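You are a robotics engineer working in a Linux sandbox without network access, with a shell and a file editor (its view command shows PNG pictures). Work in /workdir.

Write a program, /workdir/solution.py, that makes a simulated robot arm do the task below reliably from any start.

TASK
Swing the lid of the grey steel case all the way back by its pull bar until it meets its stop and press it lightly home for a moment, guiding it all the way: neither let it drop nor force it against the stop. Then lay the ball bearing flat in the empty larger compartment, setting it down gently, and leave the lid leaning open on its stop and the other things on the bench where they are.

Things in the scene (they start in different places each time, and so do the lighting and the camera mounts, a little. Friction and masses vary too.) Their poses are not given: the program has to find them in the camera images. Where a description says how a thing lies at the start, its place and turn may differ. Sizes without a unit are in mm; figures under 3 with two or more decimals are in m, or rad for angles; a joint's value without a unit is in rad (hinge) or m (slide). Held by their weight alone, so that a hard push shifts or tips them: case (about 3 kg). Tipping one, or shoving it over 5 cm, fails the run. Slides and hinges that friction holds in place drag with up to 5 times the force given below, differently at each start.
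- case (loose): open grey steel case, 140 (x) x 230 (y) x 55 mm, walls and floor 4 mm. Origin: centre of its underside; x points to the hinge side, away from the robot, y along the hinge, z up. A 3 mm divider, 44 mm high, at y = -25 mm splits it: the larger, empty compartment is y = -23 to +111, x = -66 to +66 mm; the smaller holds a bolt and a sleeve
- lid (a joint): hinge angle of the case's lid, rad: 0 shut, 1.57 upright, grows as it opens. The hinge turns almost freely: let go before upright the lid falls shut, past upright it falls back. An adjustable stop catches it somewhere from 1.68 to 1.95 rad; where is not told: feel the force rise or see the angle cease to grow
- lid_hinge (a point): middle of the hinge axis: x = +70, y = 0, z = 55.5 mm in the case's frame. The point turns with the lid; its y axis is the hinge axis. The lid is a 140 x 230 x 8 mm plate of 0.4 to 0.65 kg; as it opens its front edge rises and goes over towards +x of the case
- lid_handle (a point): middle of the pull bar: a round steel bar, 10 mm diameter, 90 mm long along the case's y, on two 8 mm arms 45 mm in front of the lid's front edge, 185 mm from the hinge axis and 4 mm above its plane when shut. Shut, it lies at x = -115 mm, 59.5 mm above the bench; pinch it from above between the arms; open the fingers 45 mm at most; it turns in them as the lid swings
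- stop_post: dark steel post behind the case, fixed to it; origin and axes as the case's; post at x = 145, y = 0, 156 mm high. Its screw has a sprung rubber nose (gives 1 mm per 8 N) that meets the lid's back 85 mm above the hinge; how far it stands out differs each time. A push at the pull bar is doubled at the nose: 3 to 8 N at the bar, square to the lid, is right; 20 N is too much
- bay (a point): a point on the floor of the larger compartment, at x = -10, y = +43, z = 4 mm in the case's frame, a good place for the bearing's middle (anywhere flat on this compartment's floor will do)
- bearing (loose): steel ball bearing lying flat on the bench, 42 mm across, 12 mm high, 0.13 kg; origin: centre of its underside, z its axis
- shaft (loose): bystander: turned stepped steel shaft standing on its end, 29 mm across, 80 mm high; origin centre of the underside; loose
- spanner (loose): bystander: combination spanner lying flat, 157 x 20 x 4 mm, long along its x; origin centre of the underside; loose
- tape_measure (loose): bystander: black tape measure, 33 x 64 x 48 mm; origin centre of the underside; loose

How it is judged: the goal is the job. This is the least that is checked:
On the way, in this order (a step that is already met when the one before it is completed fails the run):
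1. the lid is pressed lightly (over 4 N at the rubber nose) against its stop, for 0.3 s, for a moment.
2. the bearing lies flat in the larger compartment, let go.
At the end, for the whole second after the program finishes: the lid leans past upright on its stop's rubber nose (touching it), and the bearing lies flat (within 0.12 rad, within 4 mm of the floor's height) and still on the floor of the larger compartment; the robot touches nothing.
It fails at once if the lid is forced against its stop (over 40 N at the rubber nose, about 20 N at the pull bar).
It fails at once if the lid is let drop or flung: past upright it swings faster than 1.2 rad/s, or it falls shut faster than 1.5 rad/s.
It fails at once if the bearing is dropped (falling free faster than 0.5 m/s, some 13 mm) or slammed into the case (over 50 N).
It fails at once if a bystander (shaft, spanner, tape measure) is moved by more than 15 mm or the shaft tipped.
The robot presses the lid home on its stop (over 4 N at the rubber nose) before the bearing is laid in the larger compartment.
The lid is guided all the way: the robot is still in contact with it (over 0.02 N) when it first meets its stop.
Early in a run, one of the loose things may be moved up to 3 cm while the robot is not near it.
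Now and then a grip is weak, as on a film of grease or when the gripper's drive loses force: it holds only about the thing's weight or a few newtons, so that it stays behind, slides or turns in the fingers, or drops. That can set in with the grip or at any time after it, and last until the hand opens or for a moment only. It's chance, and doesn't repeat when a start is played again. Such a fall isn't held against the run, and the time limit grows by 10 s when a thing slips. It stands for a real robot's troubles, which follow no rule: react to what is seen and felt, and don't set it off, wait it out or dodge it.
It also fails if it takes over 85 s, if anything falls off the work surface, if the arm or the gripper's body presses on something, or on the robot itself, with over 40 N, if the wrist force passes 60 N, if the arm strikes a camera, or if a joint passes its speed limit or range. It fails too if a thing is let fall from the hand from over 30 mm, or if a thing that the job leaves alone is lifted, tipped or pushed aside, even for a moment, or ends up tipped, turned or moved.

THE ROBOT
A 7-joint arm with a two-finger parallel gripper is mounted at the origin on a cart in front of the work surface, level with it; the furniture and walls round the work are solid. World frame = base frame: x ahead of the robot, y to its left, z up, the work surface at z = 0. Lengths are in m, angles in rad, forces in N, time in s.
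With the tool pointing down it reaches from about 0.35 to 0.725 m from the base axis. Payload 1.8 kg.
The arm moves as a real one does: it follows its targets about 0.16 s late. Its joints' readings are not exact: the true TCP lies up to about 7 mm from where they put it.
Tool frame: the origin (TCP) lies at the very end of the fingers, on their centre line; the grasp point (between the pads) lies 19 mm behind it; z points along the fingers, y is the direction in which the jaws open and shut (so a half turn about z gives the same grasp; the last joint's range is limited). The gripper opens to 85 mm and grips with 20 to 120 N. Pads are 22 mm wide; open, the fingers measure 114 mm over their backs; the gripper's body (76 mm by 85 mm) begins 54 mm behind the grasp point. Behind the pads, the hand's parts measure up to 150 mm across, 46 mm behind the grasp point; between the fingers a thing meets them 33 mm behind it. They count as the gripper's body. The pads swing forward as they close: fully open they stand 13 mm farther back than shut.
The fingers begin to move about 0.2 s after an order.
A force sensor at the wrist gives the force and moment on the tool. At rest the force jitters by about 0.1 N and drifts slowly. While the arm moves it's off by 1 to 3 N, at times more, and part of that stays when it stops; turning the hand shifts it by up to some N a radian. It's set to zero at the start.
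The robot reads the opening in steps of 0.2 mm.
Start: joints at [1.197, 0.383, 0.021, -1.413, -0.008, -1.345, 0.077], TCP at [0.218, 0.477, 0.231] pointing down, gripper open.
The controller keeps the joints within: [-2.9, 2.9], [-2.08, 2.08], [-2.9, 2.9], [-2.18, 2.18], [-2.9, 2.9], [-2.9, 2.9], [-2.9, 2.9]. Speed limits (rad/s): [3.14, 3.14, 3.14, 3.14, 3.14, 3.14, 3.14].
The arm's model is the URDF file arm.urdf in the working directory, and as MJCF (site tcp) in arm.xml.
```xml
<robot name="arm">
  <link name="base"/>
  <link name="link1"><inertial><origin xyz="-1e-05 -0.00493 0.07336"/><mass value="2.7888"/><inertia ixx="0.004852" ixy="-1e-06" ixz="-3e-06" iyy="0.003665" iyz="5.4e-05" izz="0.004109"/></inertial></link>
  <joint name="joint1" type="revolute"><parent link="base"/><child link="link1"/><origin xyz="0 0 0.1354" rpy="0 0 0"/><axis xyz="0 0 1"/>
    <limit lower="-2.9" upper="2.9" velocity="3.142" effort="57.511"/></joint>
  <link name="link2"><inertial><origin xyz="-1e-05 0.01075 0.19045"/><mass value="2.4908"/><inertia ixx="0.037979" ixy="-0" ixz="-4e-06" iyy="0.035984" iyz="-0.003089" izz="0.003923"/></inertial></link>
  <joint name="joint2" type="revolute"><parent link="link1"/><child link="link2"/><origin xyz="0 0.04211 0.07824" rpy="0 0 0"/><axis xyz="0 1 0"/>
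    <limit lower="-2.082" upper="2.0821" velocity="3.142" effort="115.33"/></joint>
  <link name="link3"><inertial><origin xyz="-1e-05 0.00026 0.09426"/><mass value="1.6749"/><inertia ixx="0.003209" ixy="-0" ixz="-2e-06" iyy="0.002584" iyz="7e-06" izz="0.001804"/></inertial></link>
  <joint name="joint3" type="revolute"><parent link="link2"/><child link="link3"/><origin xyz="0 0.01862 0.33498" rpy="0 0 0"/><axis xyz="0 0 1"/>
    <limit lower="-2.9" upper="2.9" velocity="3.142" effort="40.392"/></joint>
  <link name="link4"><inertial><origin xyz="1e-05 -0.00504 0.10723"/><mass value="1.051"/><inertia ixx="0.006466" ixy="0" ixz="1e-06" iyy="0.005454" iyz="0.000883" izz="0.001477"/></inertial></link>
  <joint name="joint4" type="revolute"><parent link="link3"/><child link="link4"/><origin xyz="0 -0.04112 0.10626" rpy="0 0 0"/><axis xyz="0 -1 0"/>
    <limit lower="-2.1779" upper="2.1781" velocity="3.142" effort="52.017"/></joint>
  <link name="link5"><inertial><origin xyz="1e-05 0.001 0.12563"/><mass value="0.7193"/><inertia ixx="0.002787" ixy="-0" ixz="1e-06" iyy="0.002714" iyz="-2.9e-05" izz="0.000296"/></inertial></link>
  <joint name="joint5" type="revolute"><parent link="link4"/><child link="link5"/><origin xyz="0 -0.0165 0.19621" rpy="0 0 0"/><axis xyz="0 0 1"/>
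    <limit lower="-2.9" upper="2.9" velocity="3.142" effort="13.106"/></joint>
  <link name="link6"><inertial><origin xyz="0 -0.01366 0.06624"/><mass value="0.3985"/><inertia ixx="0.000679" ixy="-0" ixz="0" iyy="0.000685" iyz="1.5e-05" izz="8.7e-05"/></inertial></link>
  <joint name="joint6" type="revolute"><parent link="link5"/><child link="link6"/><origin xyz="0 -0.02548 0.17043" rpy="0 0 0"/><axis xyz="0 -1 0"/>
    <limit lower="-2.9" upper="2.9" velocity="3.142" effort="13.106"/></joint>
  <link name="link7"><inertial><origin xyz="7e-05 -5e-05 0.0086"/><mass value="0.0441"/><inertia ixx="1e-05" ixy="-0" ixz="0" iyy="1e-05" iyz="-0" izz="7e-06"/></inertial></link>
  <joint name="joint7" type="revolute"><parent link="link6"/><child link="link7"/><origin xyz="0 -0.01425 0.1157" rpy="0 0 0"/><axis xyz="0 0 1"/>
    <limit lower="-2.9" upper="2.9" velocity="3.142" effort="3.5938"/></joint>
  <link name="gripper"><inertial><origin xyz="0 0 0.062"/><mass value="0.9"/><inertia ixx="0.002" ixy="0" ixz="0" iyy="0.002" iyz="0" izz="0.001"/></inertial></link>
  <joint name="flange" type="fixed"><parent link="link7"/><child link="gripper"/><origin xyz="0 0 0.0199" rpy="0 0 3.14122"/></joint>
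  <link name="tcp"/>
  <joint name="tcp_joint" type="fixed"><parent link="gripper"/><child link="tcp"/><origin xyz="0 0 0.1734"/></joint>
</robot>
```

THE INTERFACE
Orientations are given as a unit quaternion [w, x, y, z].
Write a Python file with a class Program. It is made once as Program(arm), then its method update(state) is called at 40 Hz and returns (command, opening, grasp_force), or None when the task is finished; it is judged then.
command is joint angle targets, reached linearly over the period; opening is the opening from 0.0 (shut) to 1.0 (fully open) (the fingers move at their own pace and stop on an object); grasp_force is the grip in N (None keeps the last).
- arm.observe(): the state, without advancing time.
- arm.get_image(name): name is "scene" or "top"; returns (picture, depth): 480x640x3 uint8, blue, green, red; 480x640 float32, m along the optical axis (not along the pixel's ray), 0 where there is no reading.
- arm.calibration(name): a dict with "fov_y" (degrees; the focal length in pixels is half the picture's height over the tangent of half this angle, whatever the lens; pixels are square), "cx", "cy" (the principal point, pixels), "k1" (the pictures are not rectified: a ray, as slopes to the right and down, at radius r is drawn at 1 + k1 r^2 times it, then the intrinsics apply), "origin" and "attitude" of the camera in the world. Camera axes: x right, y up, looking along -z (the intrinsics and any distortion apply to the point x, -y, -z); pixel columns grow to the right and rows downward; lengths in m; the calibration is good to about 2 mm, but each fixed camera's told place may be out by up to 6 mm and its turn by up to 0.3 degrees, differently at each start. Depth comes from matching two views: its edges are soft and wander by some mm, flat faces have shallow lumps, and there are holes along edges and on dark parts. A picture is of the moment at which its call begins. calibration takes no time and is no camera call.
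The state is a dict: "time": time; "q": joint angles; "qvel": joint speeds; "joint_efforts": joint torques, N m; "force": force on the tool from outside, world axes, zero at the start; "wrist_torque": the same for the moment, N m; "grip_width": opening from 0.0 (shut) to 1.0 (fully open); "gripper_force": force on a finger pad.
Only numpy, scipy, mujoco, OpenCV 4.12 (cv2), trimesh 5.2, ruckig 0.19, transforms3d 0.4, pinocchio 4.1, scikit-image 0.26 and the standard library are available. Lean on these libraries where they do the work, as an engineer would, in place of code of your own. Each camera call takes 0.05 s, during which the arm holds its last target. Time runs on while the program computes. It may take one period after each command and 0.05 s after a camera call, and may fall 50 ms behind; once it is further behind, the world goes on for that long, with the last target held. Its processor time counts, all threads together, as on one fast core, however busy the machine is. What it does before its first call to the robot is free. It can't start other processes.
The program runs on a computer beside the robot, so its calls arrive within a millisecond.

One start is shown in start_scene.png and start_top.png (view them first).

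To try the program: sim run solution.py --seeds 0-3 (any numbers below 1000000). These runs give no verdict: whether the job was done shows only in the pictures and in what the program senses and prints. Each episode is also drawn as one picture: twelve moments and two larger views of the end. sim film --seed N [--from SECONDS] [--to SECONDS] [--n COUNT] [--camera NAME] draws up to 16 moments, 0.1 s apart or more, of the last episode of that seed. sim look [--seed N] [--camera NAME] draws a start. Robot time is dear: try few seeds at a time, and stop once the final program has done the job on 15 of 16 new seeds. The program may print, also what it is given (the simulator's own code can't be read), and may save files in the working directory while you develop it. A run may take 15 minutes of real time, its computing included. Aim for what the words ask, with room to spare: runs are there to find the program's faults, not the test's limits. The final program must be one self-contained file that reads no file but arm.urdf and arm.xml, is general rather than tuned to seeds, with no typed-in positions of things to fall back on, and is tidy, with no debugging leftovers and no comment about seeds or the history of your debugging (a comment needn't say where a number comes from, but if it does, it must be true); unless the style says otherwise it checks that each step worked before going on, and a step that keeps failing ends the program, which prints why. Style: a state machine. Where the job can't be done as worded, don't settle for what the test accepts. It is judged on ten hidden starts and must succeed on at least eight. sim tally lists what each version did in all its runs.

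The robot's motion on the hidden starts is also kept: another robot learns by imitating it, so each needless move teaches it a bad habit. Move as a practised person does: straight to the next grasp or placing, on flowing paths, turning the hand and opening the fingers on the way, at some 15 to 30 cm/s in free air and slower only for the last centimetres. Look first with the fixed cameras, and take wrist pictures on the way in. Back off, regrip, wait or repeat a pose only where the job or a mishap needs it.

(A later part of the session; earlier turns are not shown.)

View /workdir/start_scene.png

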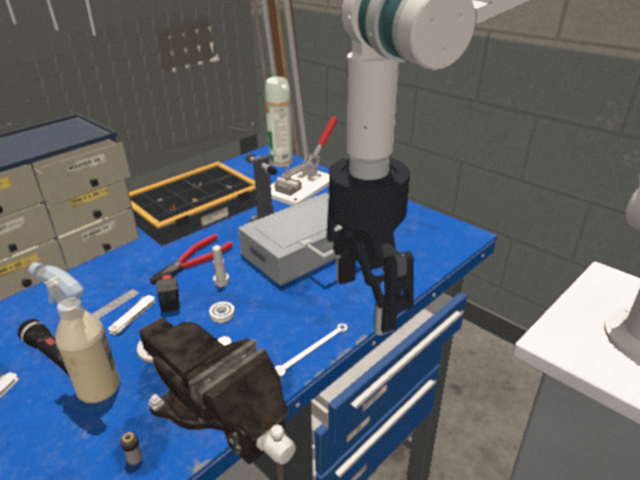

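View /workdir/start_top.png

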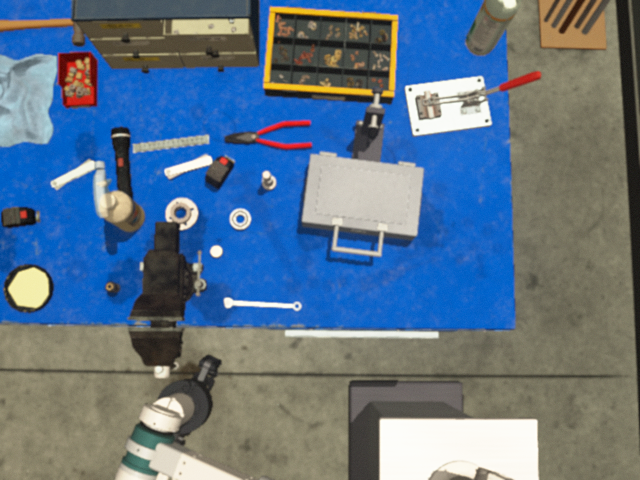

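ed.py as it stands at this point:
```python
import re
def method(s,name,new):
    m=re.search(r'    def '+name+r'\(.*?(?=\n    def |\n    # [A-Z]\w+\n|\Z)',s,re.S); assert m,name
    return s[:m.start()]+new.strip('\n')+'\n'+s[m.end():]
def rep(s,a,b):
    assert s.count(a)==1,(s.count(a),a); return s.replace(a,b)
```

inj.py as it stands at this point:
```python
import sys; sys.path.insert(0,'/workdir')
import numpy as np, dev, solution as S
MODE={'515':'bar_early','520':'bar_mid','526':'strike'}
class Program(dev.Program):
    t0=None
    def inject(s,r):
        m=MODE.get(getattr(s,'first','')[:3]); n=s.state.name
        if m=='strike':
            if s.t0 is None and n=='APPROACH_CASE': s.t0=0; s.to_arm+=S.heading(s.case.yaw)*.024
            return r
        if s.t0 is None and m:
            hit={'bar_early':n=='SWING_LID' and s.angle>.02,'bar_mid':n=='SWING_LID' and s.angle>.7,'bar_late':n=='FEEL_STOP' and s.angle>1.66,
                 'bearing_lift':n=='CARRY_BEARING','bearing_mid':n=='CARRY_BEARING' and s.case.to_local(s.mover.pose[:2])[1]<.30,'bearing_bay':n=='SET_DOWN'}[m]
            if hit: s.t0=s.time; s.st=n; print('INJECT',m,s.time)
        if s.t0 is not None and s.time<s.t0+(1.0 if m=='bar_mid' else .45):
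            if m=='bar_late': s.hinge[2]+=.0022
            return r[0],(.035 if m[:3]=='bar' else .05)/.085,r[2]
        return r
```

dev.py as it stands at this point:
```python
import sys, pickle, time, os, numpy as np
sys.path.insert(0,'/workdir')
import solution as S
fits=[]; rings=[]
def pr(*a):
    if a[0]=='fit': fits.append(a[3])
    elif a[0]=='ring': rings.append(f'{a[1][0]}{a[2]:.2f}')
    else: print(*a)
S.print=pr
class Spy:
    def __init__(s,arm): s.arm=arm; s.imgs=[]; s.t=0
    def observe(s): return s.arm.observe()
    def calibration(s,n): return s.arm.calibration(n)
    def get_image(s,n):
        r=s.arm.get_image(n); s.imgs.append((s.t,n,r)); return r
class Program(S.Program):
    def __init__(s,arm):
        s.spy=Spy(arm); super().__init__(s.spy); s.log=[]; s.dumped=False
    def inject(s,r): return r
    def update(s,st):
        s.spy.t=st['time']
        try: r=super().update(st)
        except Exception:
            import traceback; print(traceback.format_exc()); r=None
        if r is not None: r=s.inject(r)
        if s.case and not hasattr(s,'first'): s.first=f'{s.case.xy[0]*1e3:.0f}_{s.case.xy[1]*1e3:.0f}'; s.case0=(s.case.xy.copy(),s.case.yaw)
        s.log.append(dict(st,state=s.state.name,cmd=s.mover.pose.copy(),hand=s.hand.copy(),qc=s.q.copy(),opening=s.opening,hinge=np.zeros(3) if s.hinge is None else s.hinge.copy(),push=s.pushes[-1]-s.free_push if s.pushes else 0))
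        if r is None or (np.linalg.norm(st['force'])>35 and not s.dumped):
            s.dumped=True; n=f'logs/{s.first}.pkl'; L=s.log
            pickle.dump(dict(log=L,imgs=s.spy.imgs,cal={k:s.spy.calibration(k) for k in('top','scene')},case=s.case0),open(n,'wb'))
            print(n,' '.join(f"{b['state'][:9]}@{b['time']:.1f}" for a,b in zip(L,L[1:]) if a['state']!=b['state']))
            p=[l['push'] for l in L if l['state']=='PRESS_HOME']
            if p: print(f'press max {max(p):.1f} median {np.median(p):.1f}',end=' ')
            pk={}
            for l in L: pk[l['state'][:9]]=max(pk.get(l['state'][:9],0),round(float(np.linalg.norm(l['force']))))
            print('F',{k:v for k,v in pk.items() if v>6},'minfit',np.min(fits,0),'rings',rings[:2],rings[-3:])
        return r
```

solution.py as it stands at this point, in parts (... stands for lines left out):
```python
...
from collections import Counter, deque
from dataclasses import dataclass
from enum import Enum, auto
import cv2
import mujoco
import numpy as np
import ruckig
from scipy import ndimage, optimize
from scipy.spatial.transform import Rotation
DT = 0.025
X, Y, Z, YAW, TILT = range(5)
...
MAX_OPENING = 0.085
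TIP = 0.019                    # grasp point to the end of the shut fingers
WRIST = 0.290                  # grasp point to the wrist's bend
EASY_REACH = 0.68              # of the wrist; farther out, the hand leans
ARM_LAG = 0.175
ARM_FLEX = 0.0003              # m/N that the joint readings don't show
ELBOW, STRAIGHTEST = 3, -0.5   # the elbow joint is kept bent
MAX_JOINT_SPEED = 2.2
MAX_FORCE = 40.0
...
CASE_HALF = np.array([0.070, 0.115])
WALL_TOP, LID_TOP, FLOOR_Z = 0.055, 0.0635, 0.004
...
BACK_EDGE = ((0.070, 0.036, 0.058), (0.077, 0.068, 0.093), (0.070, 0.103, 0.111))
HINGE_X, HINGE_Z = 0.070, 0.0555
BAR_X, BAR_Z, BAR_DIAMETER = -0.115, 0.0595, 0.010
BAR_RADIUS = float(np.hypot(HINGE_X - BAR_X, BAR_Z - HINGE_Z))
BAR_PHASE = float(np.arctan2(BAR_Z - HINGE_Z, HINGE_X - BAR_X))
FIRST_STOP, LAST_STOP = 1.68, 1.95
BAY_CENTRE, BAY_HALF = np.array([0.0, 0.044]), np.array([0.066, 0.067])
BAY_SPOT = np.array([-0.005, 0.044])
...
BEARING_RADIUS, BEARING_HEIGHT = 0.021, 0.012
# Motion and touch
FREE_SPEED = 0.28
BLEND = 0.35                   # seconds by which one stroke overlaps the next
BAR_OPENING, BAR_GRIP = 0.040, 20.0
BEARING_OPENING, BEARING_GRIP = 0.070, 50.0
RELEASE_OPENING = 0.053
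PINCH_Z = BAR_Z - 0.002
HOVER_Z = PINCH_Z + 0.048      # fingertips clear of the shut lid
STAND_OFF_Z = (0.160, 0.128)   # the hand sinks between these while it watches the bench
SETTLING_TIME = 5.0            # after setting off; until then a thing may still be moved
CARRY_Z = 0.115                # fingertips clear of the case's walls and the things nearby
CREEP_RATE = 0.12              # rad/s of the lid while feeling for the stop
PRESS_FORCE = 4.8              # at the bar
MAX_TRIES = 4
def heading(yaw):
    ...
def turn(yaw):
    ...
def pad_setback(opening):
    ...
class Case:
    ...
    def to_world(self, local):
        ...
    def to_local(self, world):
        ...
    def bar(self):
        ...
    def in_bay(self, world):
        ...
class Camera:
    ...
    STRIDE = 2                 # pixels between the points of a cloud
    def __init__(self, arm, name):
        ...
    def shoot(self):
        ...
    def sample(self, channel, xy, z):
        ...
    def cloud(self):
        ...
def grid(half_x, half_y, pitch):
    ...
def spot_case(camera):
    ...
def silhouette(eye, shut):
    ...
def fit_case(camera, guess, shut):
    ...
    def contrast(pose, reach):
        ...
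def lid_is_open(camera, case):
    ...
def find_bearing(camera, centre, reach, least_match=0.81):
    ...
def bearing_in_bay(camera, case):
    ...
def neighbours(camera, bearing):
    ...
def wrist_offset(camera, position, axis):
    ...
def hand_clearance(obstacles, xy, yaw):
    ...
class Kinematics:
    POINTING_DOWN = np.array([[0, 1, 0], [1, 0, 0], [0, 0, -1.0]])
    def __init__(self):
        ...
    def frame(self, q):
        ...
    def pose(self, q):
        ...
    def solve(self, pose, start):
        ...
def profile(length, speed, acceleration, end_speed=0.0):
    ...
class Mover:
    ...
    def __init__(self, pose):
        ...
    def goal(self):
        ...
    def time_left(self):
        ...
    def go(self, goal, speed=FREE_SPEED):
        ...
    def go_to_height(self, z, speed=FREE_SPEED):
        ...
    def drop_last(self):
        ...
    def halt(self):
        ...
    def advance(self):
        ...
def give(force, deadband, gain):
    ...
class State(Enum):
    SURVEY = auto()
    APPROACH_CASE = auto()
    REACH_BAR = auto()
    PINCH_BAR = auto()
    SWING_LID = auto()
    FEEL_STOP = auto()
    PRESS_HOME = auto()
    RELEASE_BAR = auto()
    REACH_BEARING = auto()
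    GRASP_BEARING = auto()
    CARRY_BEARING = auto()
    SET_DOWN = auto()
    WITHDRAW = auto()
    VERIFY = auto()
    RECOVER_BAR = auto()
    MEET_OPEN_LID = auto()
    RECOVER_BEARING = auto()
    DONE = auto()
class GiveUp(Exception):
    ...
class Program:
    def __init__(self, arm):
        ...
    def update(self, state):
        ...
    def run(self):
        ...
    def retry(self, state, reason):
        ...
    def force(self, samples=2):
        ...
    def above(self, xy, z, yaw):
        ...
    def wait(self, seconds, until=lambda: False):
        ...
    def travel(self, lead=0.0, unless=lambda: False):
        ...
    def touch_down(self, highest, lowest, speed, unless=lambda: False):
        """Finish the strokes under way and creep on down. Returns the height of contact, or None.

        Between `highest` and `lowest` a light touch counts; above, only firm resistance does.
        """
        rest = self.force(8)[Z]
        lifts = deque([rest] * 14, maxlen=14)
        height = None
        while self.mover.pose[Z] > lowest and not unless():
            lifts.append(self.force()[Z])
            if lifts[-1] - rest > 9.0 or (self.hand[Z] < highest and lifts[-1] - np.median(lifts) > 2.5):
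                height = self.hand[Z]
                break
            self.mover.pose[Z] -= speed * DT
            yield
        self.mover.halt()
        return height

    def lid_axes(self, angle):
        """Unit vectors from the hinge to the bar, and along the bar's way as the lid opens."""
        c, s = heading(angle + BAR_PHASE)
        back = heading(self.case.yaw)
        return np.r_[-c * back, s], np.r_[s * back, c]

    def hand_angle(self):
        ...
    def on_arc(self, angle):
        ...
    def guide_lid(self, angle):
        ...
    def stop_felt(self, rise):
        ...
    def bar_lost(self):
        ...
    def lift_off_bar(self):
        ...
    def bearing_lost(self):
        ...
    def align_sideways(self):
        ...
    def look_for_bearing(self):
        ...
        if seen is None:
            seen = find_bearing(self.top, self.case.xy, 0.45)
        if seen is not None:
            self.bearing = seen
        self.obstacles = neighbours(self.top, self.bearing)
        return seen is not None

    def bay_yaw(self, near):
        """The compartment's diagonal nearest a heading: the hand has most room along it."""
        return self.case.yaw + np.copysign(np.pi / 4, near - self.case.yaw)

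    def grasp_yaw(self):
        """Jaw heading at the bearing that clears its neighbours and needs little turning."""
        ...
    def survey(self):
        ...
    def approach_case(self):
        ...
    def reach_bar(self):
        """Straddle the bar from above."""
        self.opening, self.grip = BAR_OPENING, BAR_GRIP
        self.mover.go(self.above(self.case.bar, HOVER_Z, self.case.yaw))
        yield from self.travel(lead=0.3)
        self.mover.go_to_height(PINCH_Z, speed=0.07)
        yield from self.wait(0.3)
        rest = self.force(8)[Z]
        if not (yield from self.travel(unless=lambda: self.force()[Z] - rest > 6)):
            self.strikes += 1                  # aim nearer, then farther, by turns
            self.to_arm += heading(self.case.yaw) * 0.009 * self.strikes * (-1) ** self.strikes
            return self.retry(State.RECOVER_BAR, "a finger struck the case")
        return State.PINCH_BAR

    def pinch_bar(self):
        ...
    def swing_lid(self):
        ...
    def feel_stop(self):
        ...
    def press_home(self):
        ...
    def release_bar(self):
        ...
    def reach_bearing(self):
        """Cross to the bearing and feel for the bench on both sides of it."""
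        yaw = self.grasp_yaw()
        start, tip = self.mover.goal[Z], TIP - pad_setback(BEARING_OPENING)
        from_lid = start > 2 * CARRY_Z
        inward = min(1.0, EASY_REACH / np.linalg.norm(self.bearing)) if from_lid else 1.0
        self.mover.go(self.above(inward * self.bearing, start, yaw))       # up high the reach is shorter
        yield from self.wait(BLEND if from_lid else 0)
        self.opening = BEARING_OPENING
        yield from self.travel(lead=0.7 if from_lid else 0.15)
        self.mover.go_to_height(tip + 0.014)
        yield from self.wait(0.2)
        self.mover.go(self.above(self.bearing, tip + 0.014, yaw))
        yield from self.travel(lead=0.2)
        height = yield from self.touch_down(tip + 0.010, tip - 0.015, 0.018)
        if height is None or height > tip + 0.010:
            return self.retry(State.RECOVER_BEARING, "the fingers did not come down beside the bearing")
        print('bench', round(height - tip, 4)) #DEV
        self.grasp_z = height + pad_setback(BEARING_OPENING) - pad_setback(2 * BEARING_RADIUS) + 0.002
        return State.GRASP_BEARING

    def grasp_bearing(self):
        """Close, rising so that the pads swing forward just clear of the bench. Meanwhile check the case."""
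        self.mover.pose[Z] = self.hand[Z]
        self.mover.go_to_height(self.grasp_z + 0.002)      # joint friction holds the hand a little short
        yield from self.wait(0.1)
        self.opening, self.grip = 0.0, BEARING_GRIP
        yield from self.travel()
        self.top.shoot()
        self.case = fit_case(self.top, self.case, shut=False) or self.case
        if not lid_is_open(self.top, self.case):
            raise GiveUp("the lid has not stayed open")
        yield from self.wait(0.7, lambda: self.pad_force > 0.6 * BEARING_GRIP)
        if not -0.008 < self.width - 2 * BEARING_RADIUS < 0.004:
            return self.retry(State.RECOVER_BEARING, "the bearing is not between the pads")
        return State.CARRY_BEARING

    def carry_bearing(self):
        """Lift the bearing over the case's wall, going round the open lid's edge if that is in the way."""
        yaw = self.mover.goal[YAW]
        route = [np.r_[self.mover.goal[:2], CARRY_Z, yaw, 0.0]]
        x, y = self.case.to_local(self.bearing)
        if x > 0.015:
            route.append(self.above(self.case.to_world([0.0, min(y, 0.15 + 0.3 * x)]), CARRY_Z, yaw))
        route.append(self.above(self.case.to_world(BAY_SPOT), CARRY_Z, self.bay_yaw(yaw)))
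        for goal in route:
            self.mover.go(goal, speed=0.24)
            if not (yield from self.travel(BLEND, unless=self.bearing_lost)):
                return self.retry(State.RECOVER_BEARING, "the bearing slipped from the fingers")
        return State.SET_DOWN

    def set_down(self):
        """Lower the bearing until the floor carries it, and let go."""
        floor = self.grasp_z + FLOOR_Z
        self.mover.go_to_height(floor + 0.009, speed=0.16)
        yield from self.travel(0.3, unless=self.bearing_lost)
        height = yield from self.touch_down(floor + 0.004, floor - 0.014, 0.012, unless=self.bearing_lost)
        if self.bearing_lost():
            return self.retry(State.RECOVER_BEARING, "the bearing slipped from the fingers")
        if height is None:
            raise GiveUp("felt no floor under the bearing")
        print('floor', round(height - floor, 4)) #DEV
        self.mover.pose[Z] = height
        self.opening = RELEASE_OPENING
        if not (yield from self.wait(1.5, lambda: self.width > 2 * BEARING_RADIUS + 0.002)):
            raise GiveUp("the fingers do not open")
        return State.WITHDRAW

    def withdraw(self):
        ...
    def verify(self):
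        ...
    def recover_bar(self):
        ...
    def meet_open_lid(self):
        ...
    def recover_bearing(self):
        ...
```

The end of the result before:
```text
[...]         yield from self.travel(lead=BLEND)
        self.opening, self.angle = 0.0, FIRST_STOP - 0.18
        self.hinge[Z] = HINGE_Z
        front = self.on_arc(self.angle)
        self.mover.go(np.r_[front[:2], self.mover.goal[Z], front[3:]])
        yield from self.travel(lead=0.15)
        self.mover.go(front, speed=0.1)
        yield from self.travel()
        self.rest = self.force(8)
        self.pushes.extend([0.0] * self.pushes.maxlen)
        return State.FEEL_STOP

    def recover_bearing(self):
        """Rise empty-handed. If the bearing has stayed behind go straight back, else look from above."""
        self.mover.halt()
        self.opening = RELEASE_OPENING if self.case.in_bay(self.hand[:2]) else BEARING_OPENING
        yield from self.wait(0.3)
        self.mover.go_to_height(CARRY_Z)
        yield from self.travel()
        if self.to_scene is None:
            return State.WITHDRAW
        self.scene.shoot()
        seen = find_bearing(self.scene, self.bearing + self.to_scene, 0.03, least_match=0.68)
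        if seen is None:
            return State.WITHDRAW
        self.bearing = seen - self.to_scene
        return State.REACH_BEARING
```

```bash
cd /workdir; python - <<'E'
from ed import *
s=open('solution.py').read()
s=rep(s,"    def lid_axes(","    # Helpers for the lid\n\n    def lid_axes(")
s=rep(s,"PINCH_Z, speed=0.07)","PINCH_Z, speed=0.05)")
s=rep(s,"HOVER_Z = PINCH_Z + 0.048 ","HOVER_Z = PINCH_Z + 0.044 ")
s=rep(s,"            self.strikes += 1 ","            self.mover.pose[Z] = self.hand[Z] + 0.002\n            self.strikes += 1 ")
s=rep(s,"                height = self.hand[Z]\n","                height = self.mover.pose[Z] = self.hand[Z]\n")
s=rep(s,"        self.mover.pose[Z] = self.hand[Z]\n        self.mover.go_to_height(self.grasp_z","        self.mover.go_to_height(self.grasp_z")
s=rep(s,"        self.mover.pose[Z] = height\n","")
s=rep(s,"    def bay_yaw(",'''    def round_lid(self, yaw):
        """Waypoints between the bearing's place and the case that keep the hand off the open lid's edge."""
        x, y = self.case.to_local(self.bearing)
        return [self.above(self.case.to_world([0.0, min(y, 0.15 + 0.3 * x)]), CARRY_Z, yaw)] if x > 0.015 else []

    def bay_yaw(''')
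a=s.index("        route = [np.r_"); b=s.index("        for goal in route:")
s=s[:a]+'''        route = [np.r_[self.mover.goal[:2], CARRY_Z, yaw, 0.0], *self.round_lid(yaw),
                 self.above(self.case.to_world(BAY_SPOT), CARRY_Z, self.bay_yaw(yaw))]
'''+s[b:]
s=rep(s,'''        start, tip = self.mover.goal[Z], TIP - pad_setback(BEARING_OPENING)
        from_lid = start > 2 * CARRY_Z
''','''        from_lid = self.mover.goal[Z] > 2 * CARRY_Z
        if not from_lid and self.case.to_local(self.hand[:2])[Y] < CASE_HALF[Y]:
            for goal in self.round_lid(yaw):
                self.mover.go(goal)
                yield from self.travel(lead=BLEND)
        start, tip = self.mover.goal[Z], TIP - pad_setback(BEARING_OPENING)
''')
open('solution_dbg.py','w').write(s)
open('solution.py','w').write(''.join(l for l in s.splitlines(True) if '#DEV' not in l))
s=open('dev.py').read()
s=s.replace(",'minfit',np.min(fits,0),'rings',rings[:2],rings[-3:])",",'stop',[round(float(np.arctan2(l['hand'][2]-.0555,-(l['hand'][:2]-l['hinge'][:2])@S.heading(s.case.yaw))-.02),2) for l in L if l['state']=='RELEASE_BAR'][:1])")
open('dev.py','w').write(s)
E
grep -n "DEV\|print" solution.py; awk 'length>120' solution.py; rm logs/*; sim run inj.py --seeds 2 | grep -v drawn; rm logs/*; sim run dev.py --seeds 100-107 | grep -v drawn
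```

```text
445:            print(f"Stopped in {self.state.name} at {self.time:.1f} s: {reason}")
473:        print(f"Done at {self.time:.1f} s")
482:        print(f"{self.time:.1f} s, {self.state.name}: {reason}")
765:            print("The bearing is hidden; going by where it was last seen")
seed 2: ran (22.4 s)
  peaks (forces smoothed over 0.04 s; joint_speed as a share of its limit): {'wrist_N': 20.0, 'joint_speed': 0.38}
  printed:
    3.3 s, REACH_BAR: a finger struck the case
    Done at 21.1 s
    logs/526_74.pkl APPROACH_@0.0 REACH_BAR@2.1 RECOVER_B@3.3 REACH_BAR@4.0 PINCH_BAR@5.2 SWING_LID@5.8 FEEL_STOP@8.2 PRESS_HOM@10.2 RELEASE_B@10.9 REACH_BEA@11.7 GRASP_BEA@14.9 CARRY_BEA@15.4 SET_DOWN@17.4 WITHDRAW@19.4 VERIFY@21.0 DONE@21.1
    press max 5.7 median 5.4 F {'REACH_BAR': 9, 'RECOVER_B': 24, 'PINCH_BAR': 14, 'SWING_LID': 12, 'PRESS_HOM': 7, 'RELEASE_B': 7, 'GRASP_BEA': 8} stop [1.83]
1 run
seed 100: ran (19.27 s)
  peaks (forces smoothed over 0.04 s; joint_speed as a share of its limit): {'wrist_N': 7.51, 'joint_speed': 0.25}
  printed:
    Done at 17.9 s
    logs/546_175.pkl APPROACH_@0.0 REACH_BAR@2.0 PINCH_BAR@3.5 SWING_LID@4.2 FEEL_STOP@6.6 PRESS_HOM@8.3 RELEASE_B@8.9 REACH_BEA@9.7 GRASP_BEA@12.4 CARRY_BEA@13.0 SET_DOWN@14.3 WITHDRAW@16.2 VERIFY@17.9 DONE@17.9
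    press max 4.8 median 4.3 F {'SWING_LID': 7, 'GRASP_BEA': 9} stop [1.8]
seed 101: ran (20.67 s)
  peaks (forces smoothed over 0.04 s; joint_speed as a share of its limit): {'wrist_N': 5.87, 'joint_speed': 0.3}
  printed:
    Done at 19.3 s
    logs/544_50.pkl APPROACH_@0.0 REACH_BAR@2.5 PINCH_BAR@4.0 SWING_LID@4.7 FEEL_STOP@7.0 PRESS_HOM@8.6 RELEASE_B@9.2 REACH_BEA@10.0 GRASP_BEA@13.2 CARRY_BEA@13.8 SET_DOWN@15.8 WITHDRAW@17.6 VERIFY@19.3 DONE@19.3
    press max 4.9 median 4.5 F {'SWING_LID': 8, 'PRESS_HOM': 7, 'RELEASE_B': 7, 'GRASP_BEA': 7} stop [1.78]
seed 102: ran (20.45 s, 0.1 s of it while the program computed)
  peaks (forces smoothed over 0.04 s; joint_speed as a share of its limit): {'wrist_N': 10.01, 'joint_speed': 0.45}
  printed:
    Done at 19.1 s
    logs/545_119.pkl APPROACH_@0.0 REACH_BAR@2.5 PINCH_BAR@4.1 SWING_LID@4.8 FEEL_STOP@7.1 PRESS_HOM@9.3 RELEASE_B@9.9 REACH_BEA@10.7 GRASP_BEA@13.6 CARRY_BEA@14.2 SET_DOWN@15.5 WITHDRAW@17.4 VERIFY@19.0 DONE@19.1
    press max 4.8 median 4.6 F {'PRESS_HOM': 7, 'RELEASE_B': 7, 'GRASP_BEA': 10} stop [1.85]
seed 103: ran (21.25 s, 0.05 s of it while the program computed)
  peaks (forces smoothed over 0.04 s; joint_speed as a share of its limit): {'wrist_N': 8.47, 'joint_speed': 0.25}
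  printed:
    Done at 19.9 s
    logs/600_133.pkl APPROACH_@0.0 REACH_BAR@2.8 PINCH_BAR@4.4 SWING_LID@5.0 FEEL_STOP@7.5 PRESS_HOM@9.9 RELEASE_B@10.6 REACH_BEA@11.3 GRASP_BEA@14.3 CARRY_BEA@14.8 SET_DOWN@16.4 WITHDRAW@18.2 VERIFY@19.9 DONE@19.9
    press max 6.1 median 5.4 F {'SWING_LID': 8, 'FEEL_STOP': 7, 'PRESS_HOM': 7, 'GRASP_BEA': 10, 'SET_DOWN': 7} stop [1.88]
seed 104: ran (19.43 s, 0.06 s of it while the program computed)
  peaks (forces smoothed over 0.04 s; joint_speed as a share of its limit): {'wrist_N': 8.48, 'joint_speed': 0.43}
  printed:
    Done at 18.0 s
    logs/509_147.pkl APPROACH_@0.0 REACH_BAR@2.8 PINCH_BAR@4.3 SWING_LID@4.9 FEEL_STOP@7.3 PRESS_HOM@8.9 RELEASE_B@9.6 REACH_BEA@10.3 GRASP_BEA@12.8 CARRY_BEA@13.4 SET_DOWN@14.4 WITHDRAW@16.3 VERIFY@18.0 DONE@18.0
    press max 5.3 median 4.7 F {'PINCH_BAR': 7, 'SWING_LID': 8, 'PRESS_HOM': 7, 'GRASP_BEA': 9} stop [1.78]
seed 105: ran (19.2 s)
  peaks (forces smoothed over 0.04 s; joint_speed as a share of its limit): {'wrist_N': 7.46, 'joint_speed': 0.39}
  printed:
    Done at 17.9 s
    logs/591_170.pkl APPROACH_@0.0 REACH_BAR@2.1 PINCH_BAR@3.7 SWING_LID@4.3 FEEL_STOP@6.7 PRESS_HOM@8.4 RELEASE_B@9.0 REACH_BEA@9.8 GRASP_BEA@12.4 CARRY_BEA@13.0 SET_DOWN@14.3 WITHDRAW@16.1 VERIFY@17.8 DONE@17.9
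    press max 6.2 median 5.8 F {'SWING_LID': 8, 'PRESS_HOM': 9, 'RELEASE_B': 8} stop [1.79]
seed 106: ran (21.42 s)
  peaks (forces smoothed over 0.04 s; joint_speed as a share of its limit): {'wrist_N': 8.16, 'joint_speed': 0.27}
  printed:
    Done at 20.1 s
    logs/512_135.pkl APPROACH_@0.0 REACH_BAR@3.8 PINCH_BAR@5.3 SWING_LID@6.0 FEEL_STOP@8.3 PRESS_HOM@10.7 RELEASE_B@11.3 REACH_BEA@12.1 GRASP_BEA@14.8 CARRY_BEA@15.3 SET_DOWN@16.5 WITHDRAW@18.4 VERIFY@20.1 DONE@20.1
    press max 5.7 median 5.3 F {'SWING_LID': 8, 'PRESS_HOM': 7, 'GRASP_BEA': 10} stop [1.87]
seed 107: ran (21.45 s, 0.05 s of it while the program computed)
  peaks (forces smoothed over 0.04 s; joint_speed as a share of its limit): {'wrist_N': 6.96, 'joint_speed': 0.26}
  printed:
    Done at 20.1 s
    logs/561_88.pkl APPROACH_@0.0 REACH_BAR@3.0 PINCH_BAR@4.6 SWING_LID@5.2 FEEL_STOP@7.6 PRESS_HOM@9.4 RELEASE_B@10.1 REACH_BEA@10.9 GRASP_BEA@14.1 CARRY_BEA@14.6 SET_DOWN@16.6 WITHDRAW@18.4 VERIFY@20.1 DONE@20.1
    press max 5.5 median 5.4 F {'SWING_LID': 7, 'GRASP_BEA': 8} stop [1.81]
8 run
```

```bash
cd /workdir; python - <<'E'
import pickle,glob,numpy as np,cv2
T=[]
for f in sorted(glob.glob('logs/*')):
    d=pickle.load(open(f,'rb')); I=[i[2][0] for i in d['imgs'] if i[1]=='top']
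    a=cv2.addWeighted(I[0],.3,I[-1],.7,0)
    T.append(cv2.resize(a[70:325,170:500],None,fx=1.35,fy=1.35,interpolation=cv2.INTER_CUBIC))
cv2.imwrite('pics/m.png',np.vstack([np.hstack(T[:4]),np.hstack(T[4:])]))
E
sim run solution.py --seeds 108-115
```

View /workdir/pics/m.png

```text
seed 108: ran (21.4 s)
  peaks (forces smoothed over 0.04 s; joint_speed as a share of its limit): {'wrist_N': 8.05, 'joint_speed': 0.42}
  printed:
    Done at 20.1 s
seed 109: ran (20.4 s, 0.05 s of it while the program computed)
  peaks (forces smoothed over 0.04 s; joint_speed as a share of its limit): {'wrist_N': 7.06, 'joint_speed': 0.43}
  printed:
    Done at 19.1 s
seed 110: stopped at 12.97 s: the arm or the gripper's body pressed on something with over 40 N (gripper body/arm wrist3 on lid_c0) (12.97 s, 0.05 s of it while the program computed)
  peaks (forces smoothed over 0.04 s; joint_speed as a share of its limit): {'wrist_N': 32.48, 'joint_speed': 0.5}
  printed:
    The bearing is hidden; going by where it was last seen
seed 111: ran (21.2 s, 0.05 s of it while the program computed)
  peaks (forces smoothed over 0.04 s; joint_speed as a share of its limit): {'wrist_N': 8.89, 'joint_speed': 0.26}
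  printed:
    Done at 19.9 s
seed 112: ran (19.27 s)
  peaks (forces smoothed over 0.04 s; joint_speed as a share of its limit): {'wrist_N': 6.25, 'joint_speed': 0.35}
  printed:
    Done at 17.9 s
seed 113: ran (21.47 s)
  peaks (forces smoothed over 0.04 s; joint_speed as a share of its limit): {'wrist_N': 7.85, 'joint_speed': 0.37}
  printed:
    Done at 20.1 s
seed 114: ran (21.65 s)
  peaks (forces smoothed over 0.04 s; joint_speed as a share of its limit): {'wrist_N': 7.94, 'joint_speed': 0.32}
  printed:
    Done at 20.3 s
seed 115: ran (19.62 s, 0.05 s of it while the program computed)
  peaks (forces smoothed over 0.04 s; joint_speed as a share of its limit): {'wrist_N': 12.09, 'joint_speed': 0.27}
  printed:
    Done at 18.3 s
seed 108 drawn, picture: /workdir/pics/film_86_108.png
seed 109 drawn, picture: /workdir/pics/film_86_109.png
seed 110 drawn, picture: /workdir/pics/film_86_110.png
seed 111 drawn, picture: /workdir/pics/film_86_111.png
seed 112 drawn, picture: /workdir/pics/film_86_112.png
seed 113 drawn, picture: /workdir/pics/film_86_113.png
seed 114 drawn, picture: /workdir/pics/film_86_114.png
seed 115 drawn, picture: /workdir/pics/film_86_115.png
8 run
```

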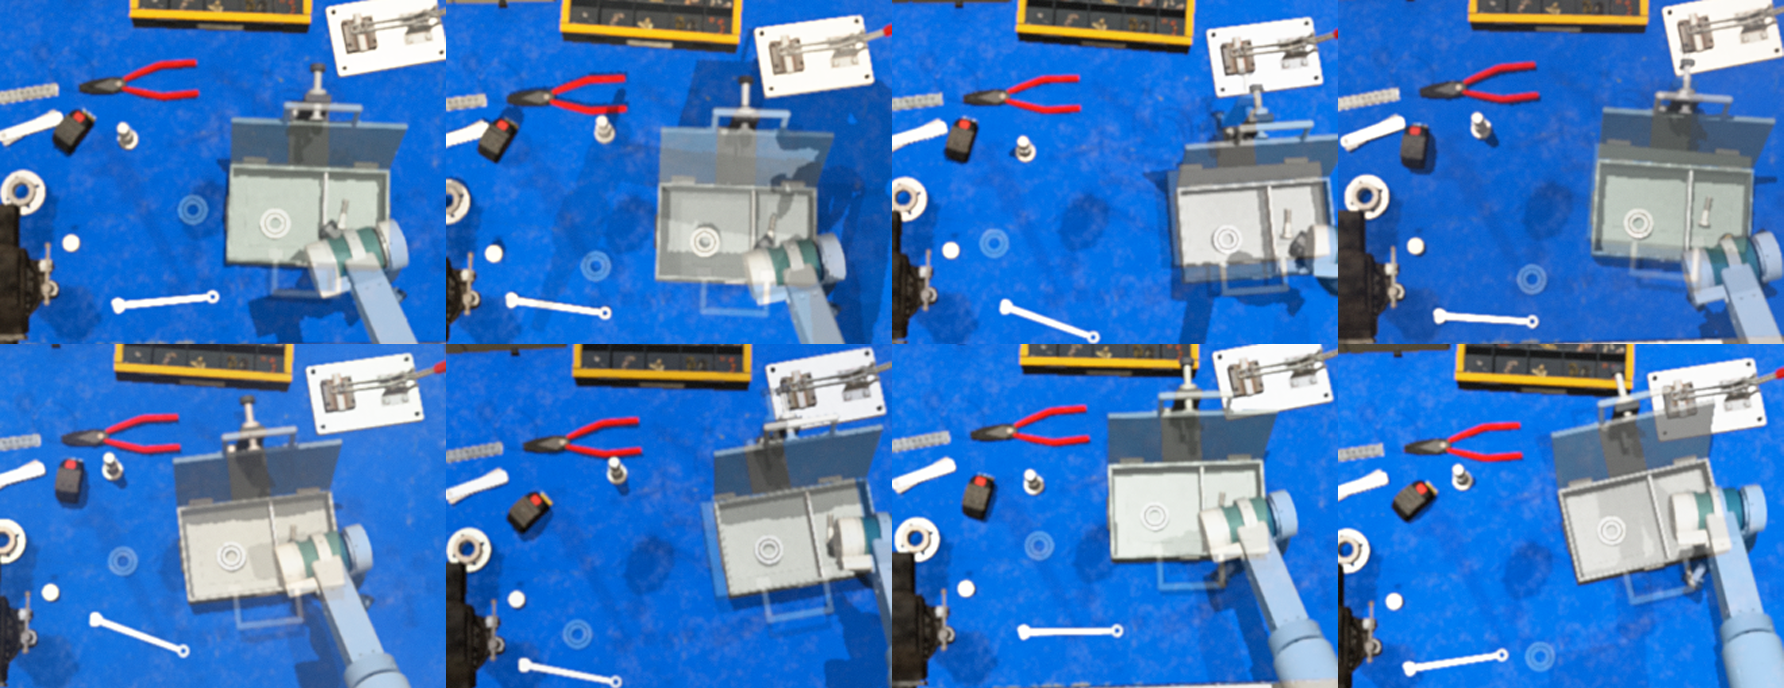

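View /workdir/pics/film_86_110.png

```bash
cd /workdir; rm pics/part*; sim film --seed 110 --from 0 --to 11 --n 4 --camera top
```

View /workdir/pics/part_0_110.png

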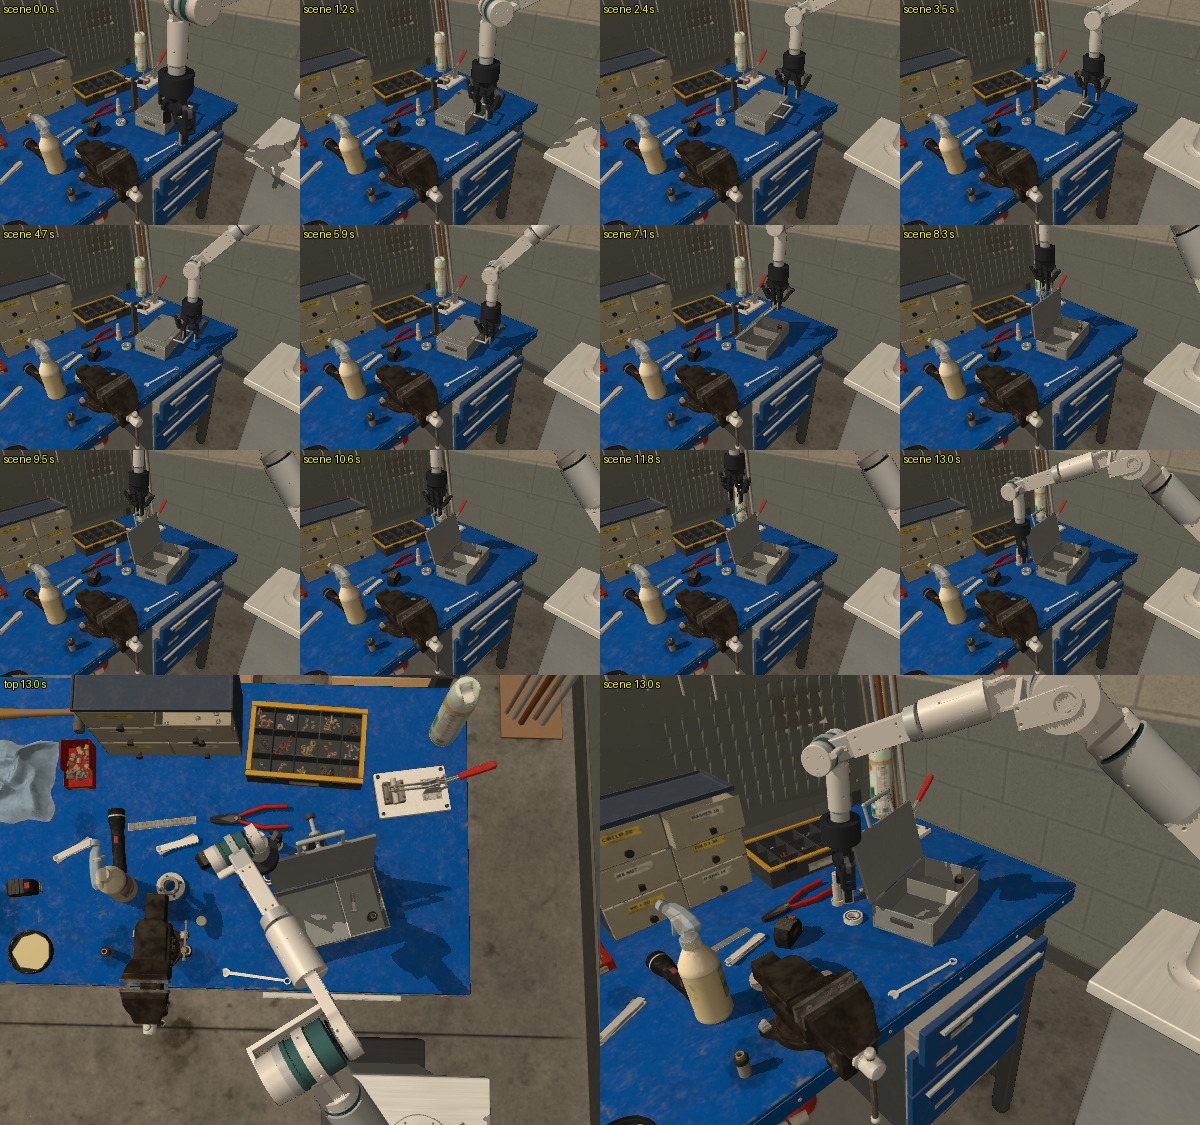

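```text
picture: /workdir/pics/part_0_110.png
```

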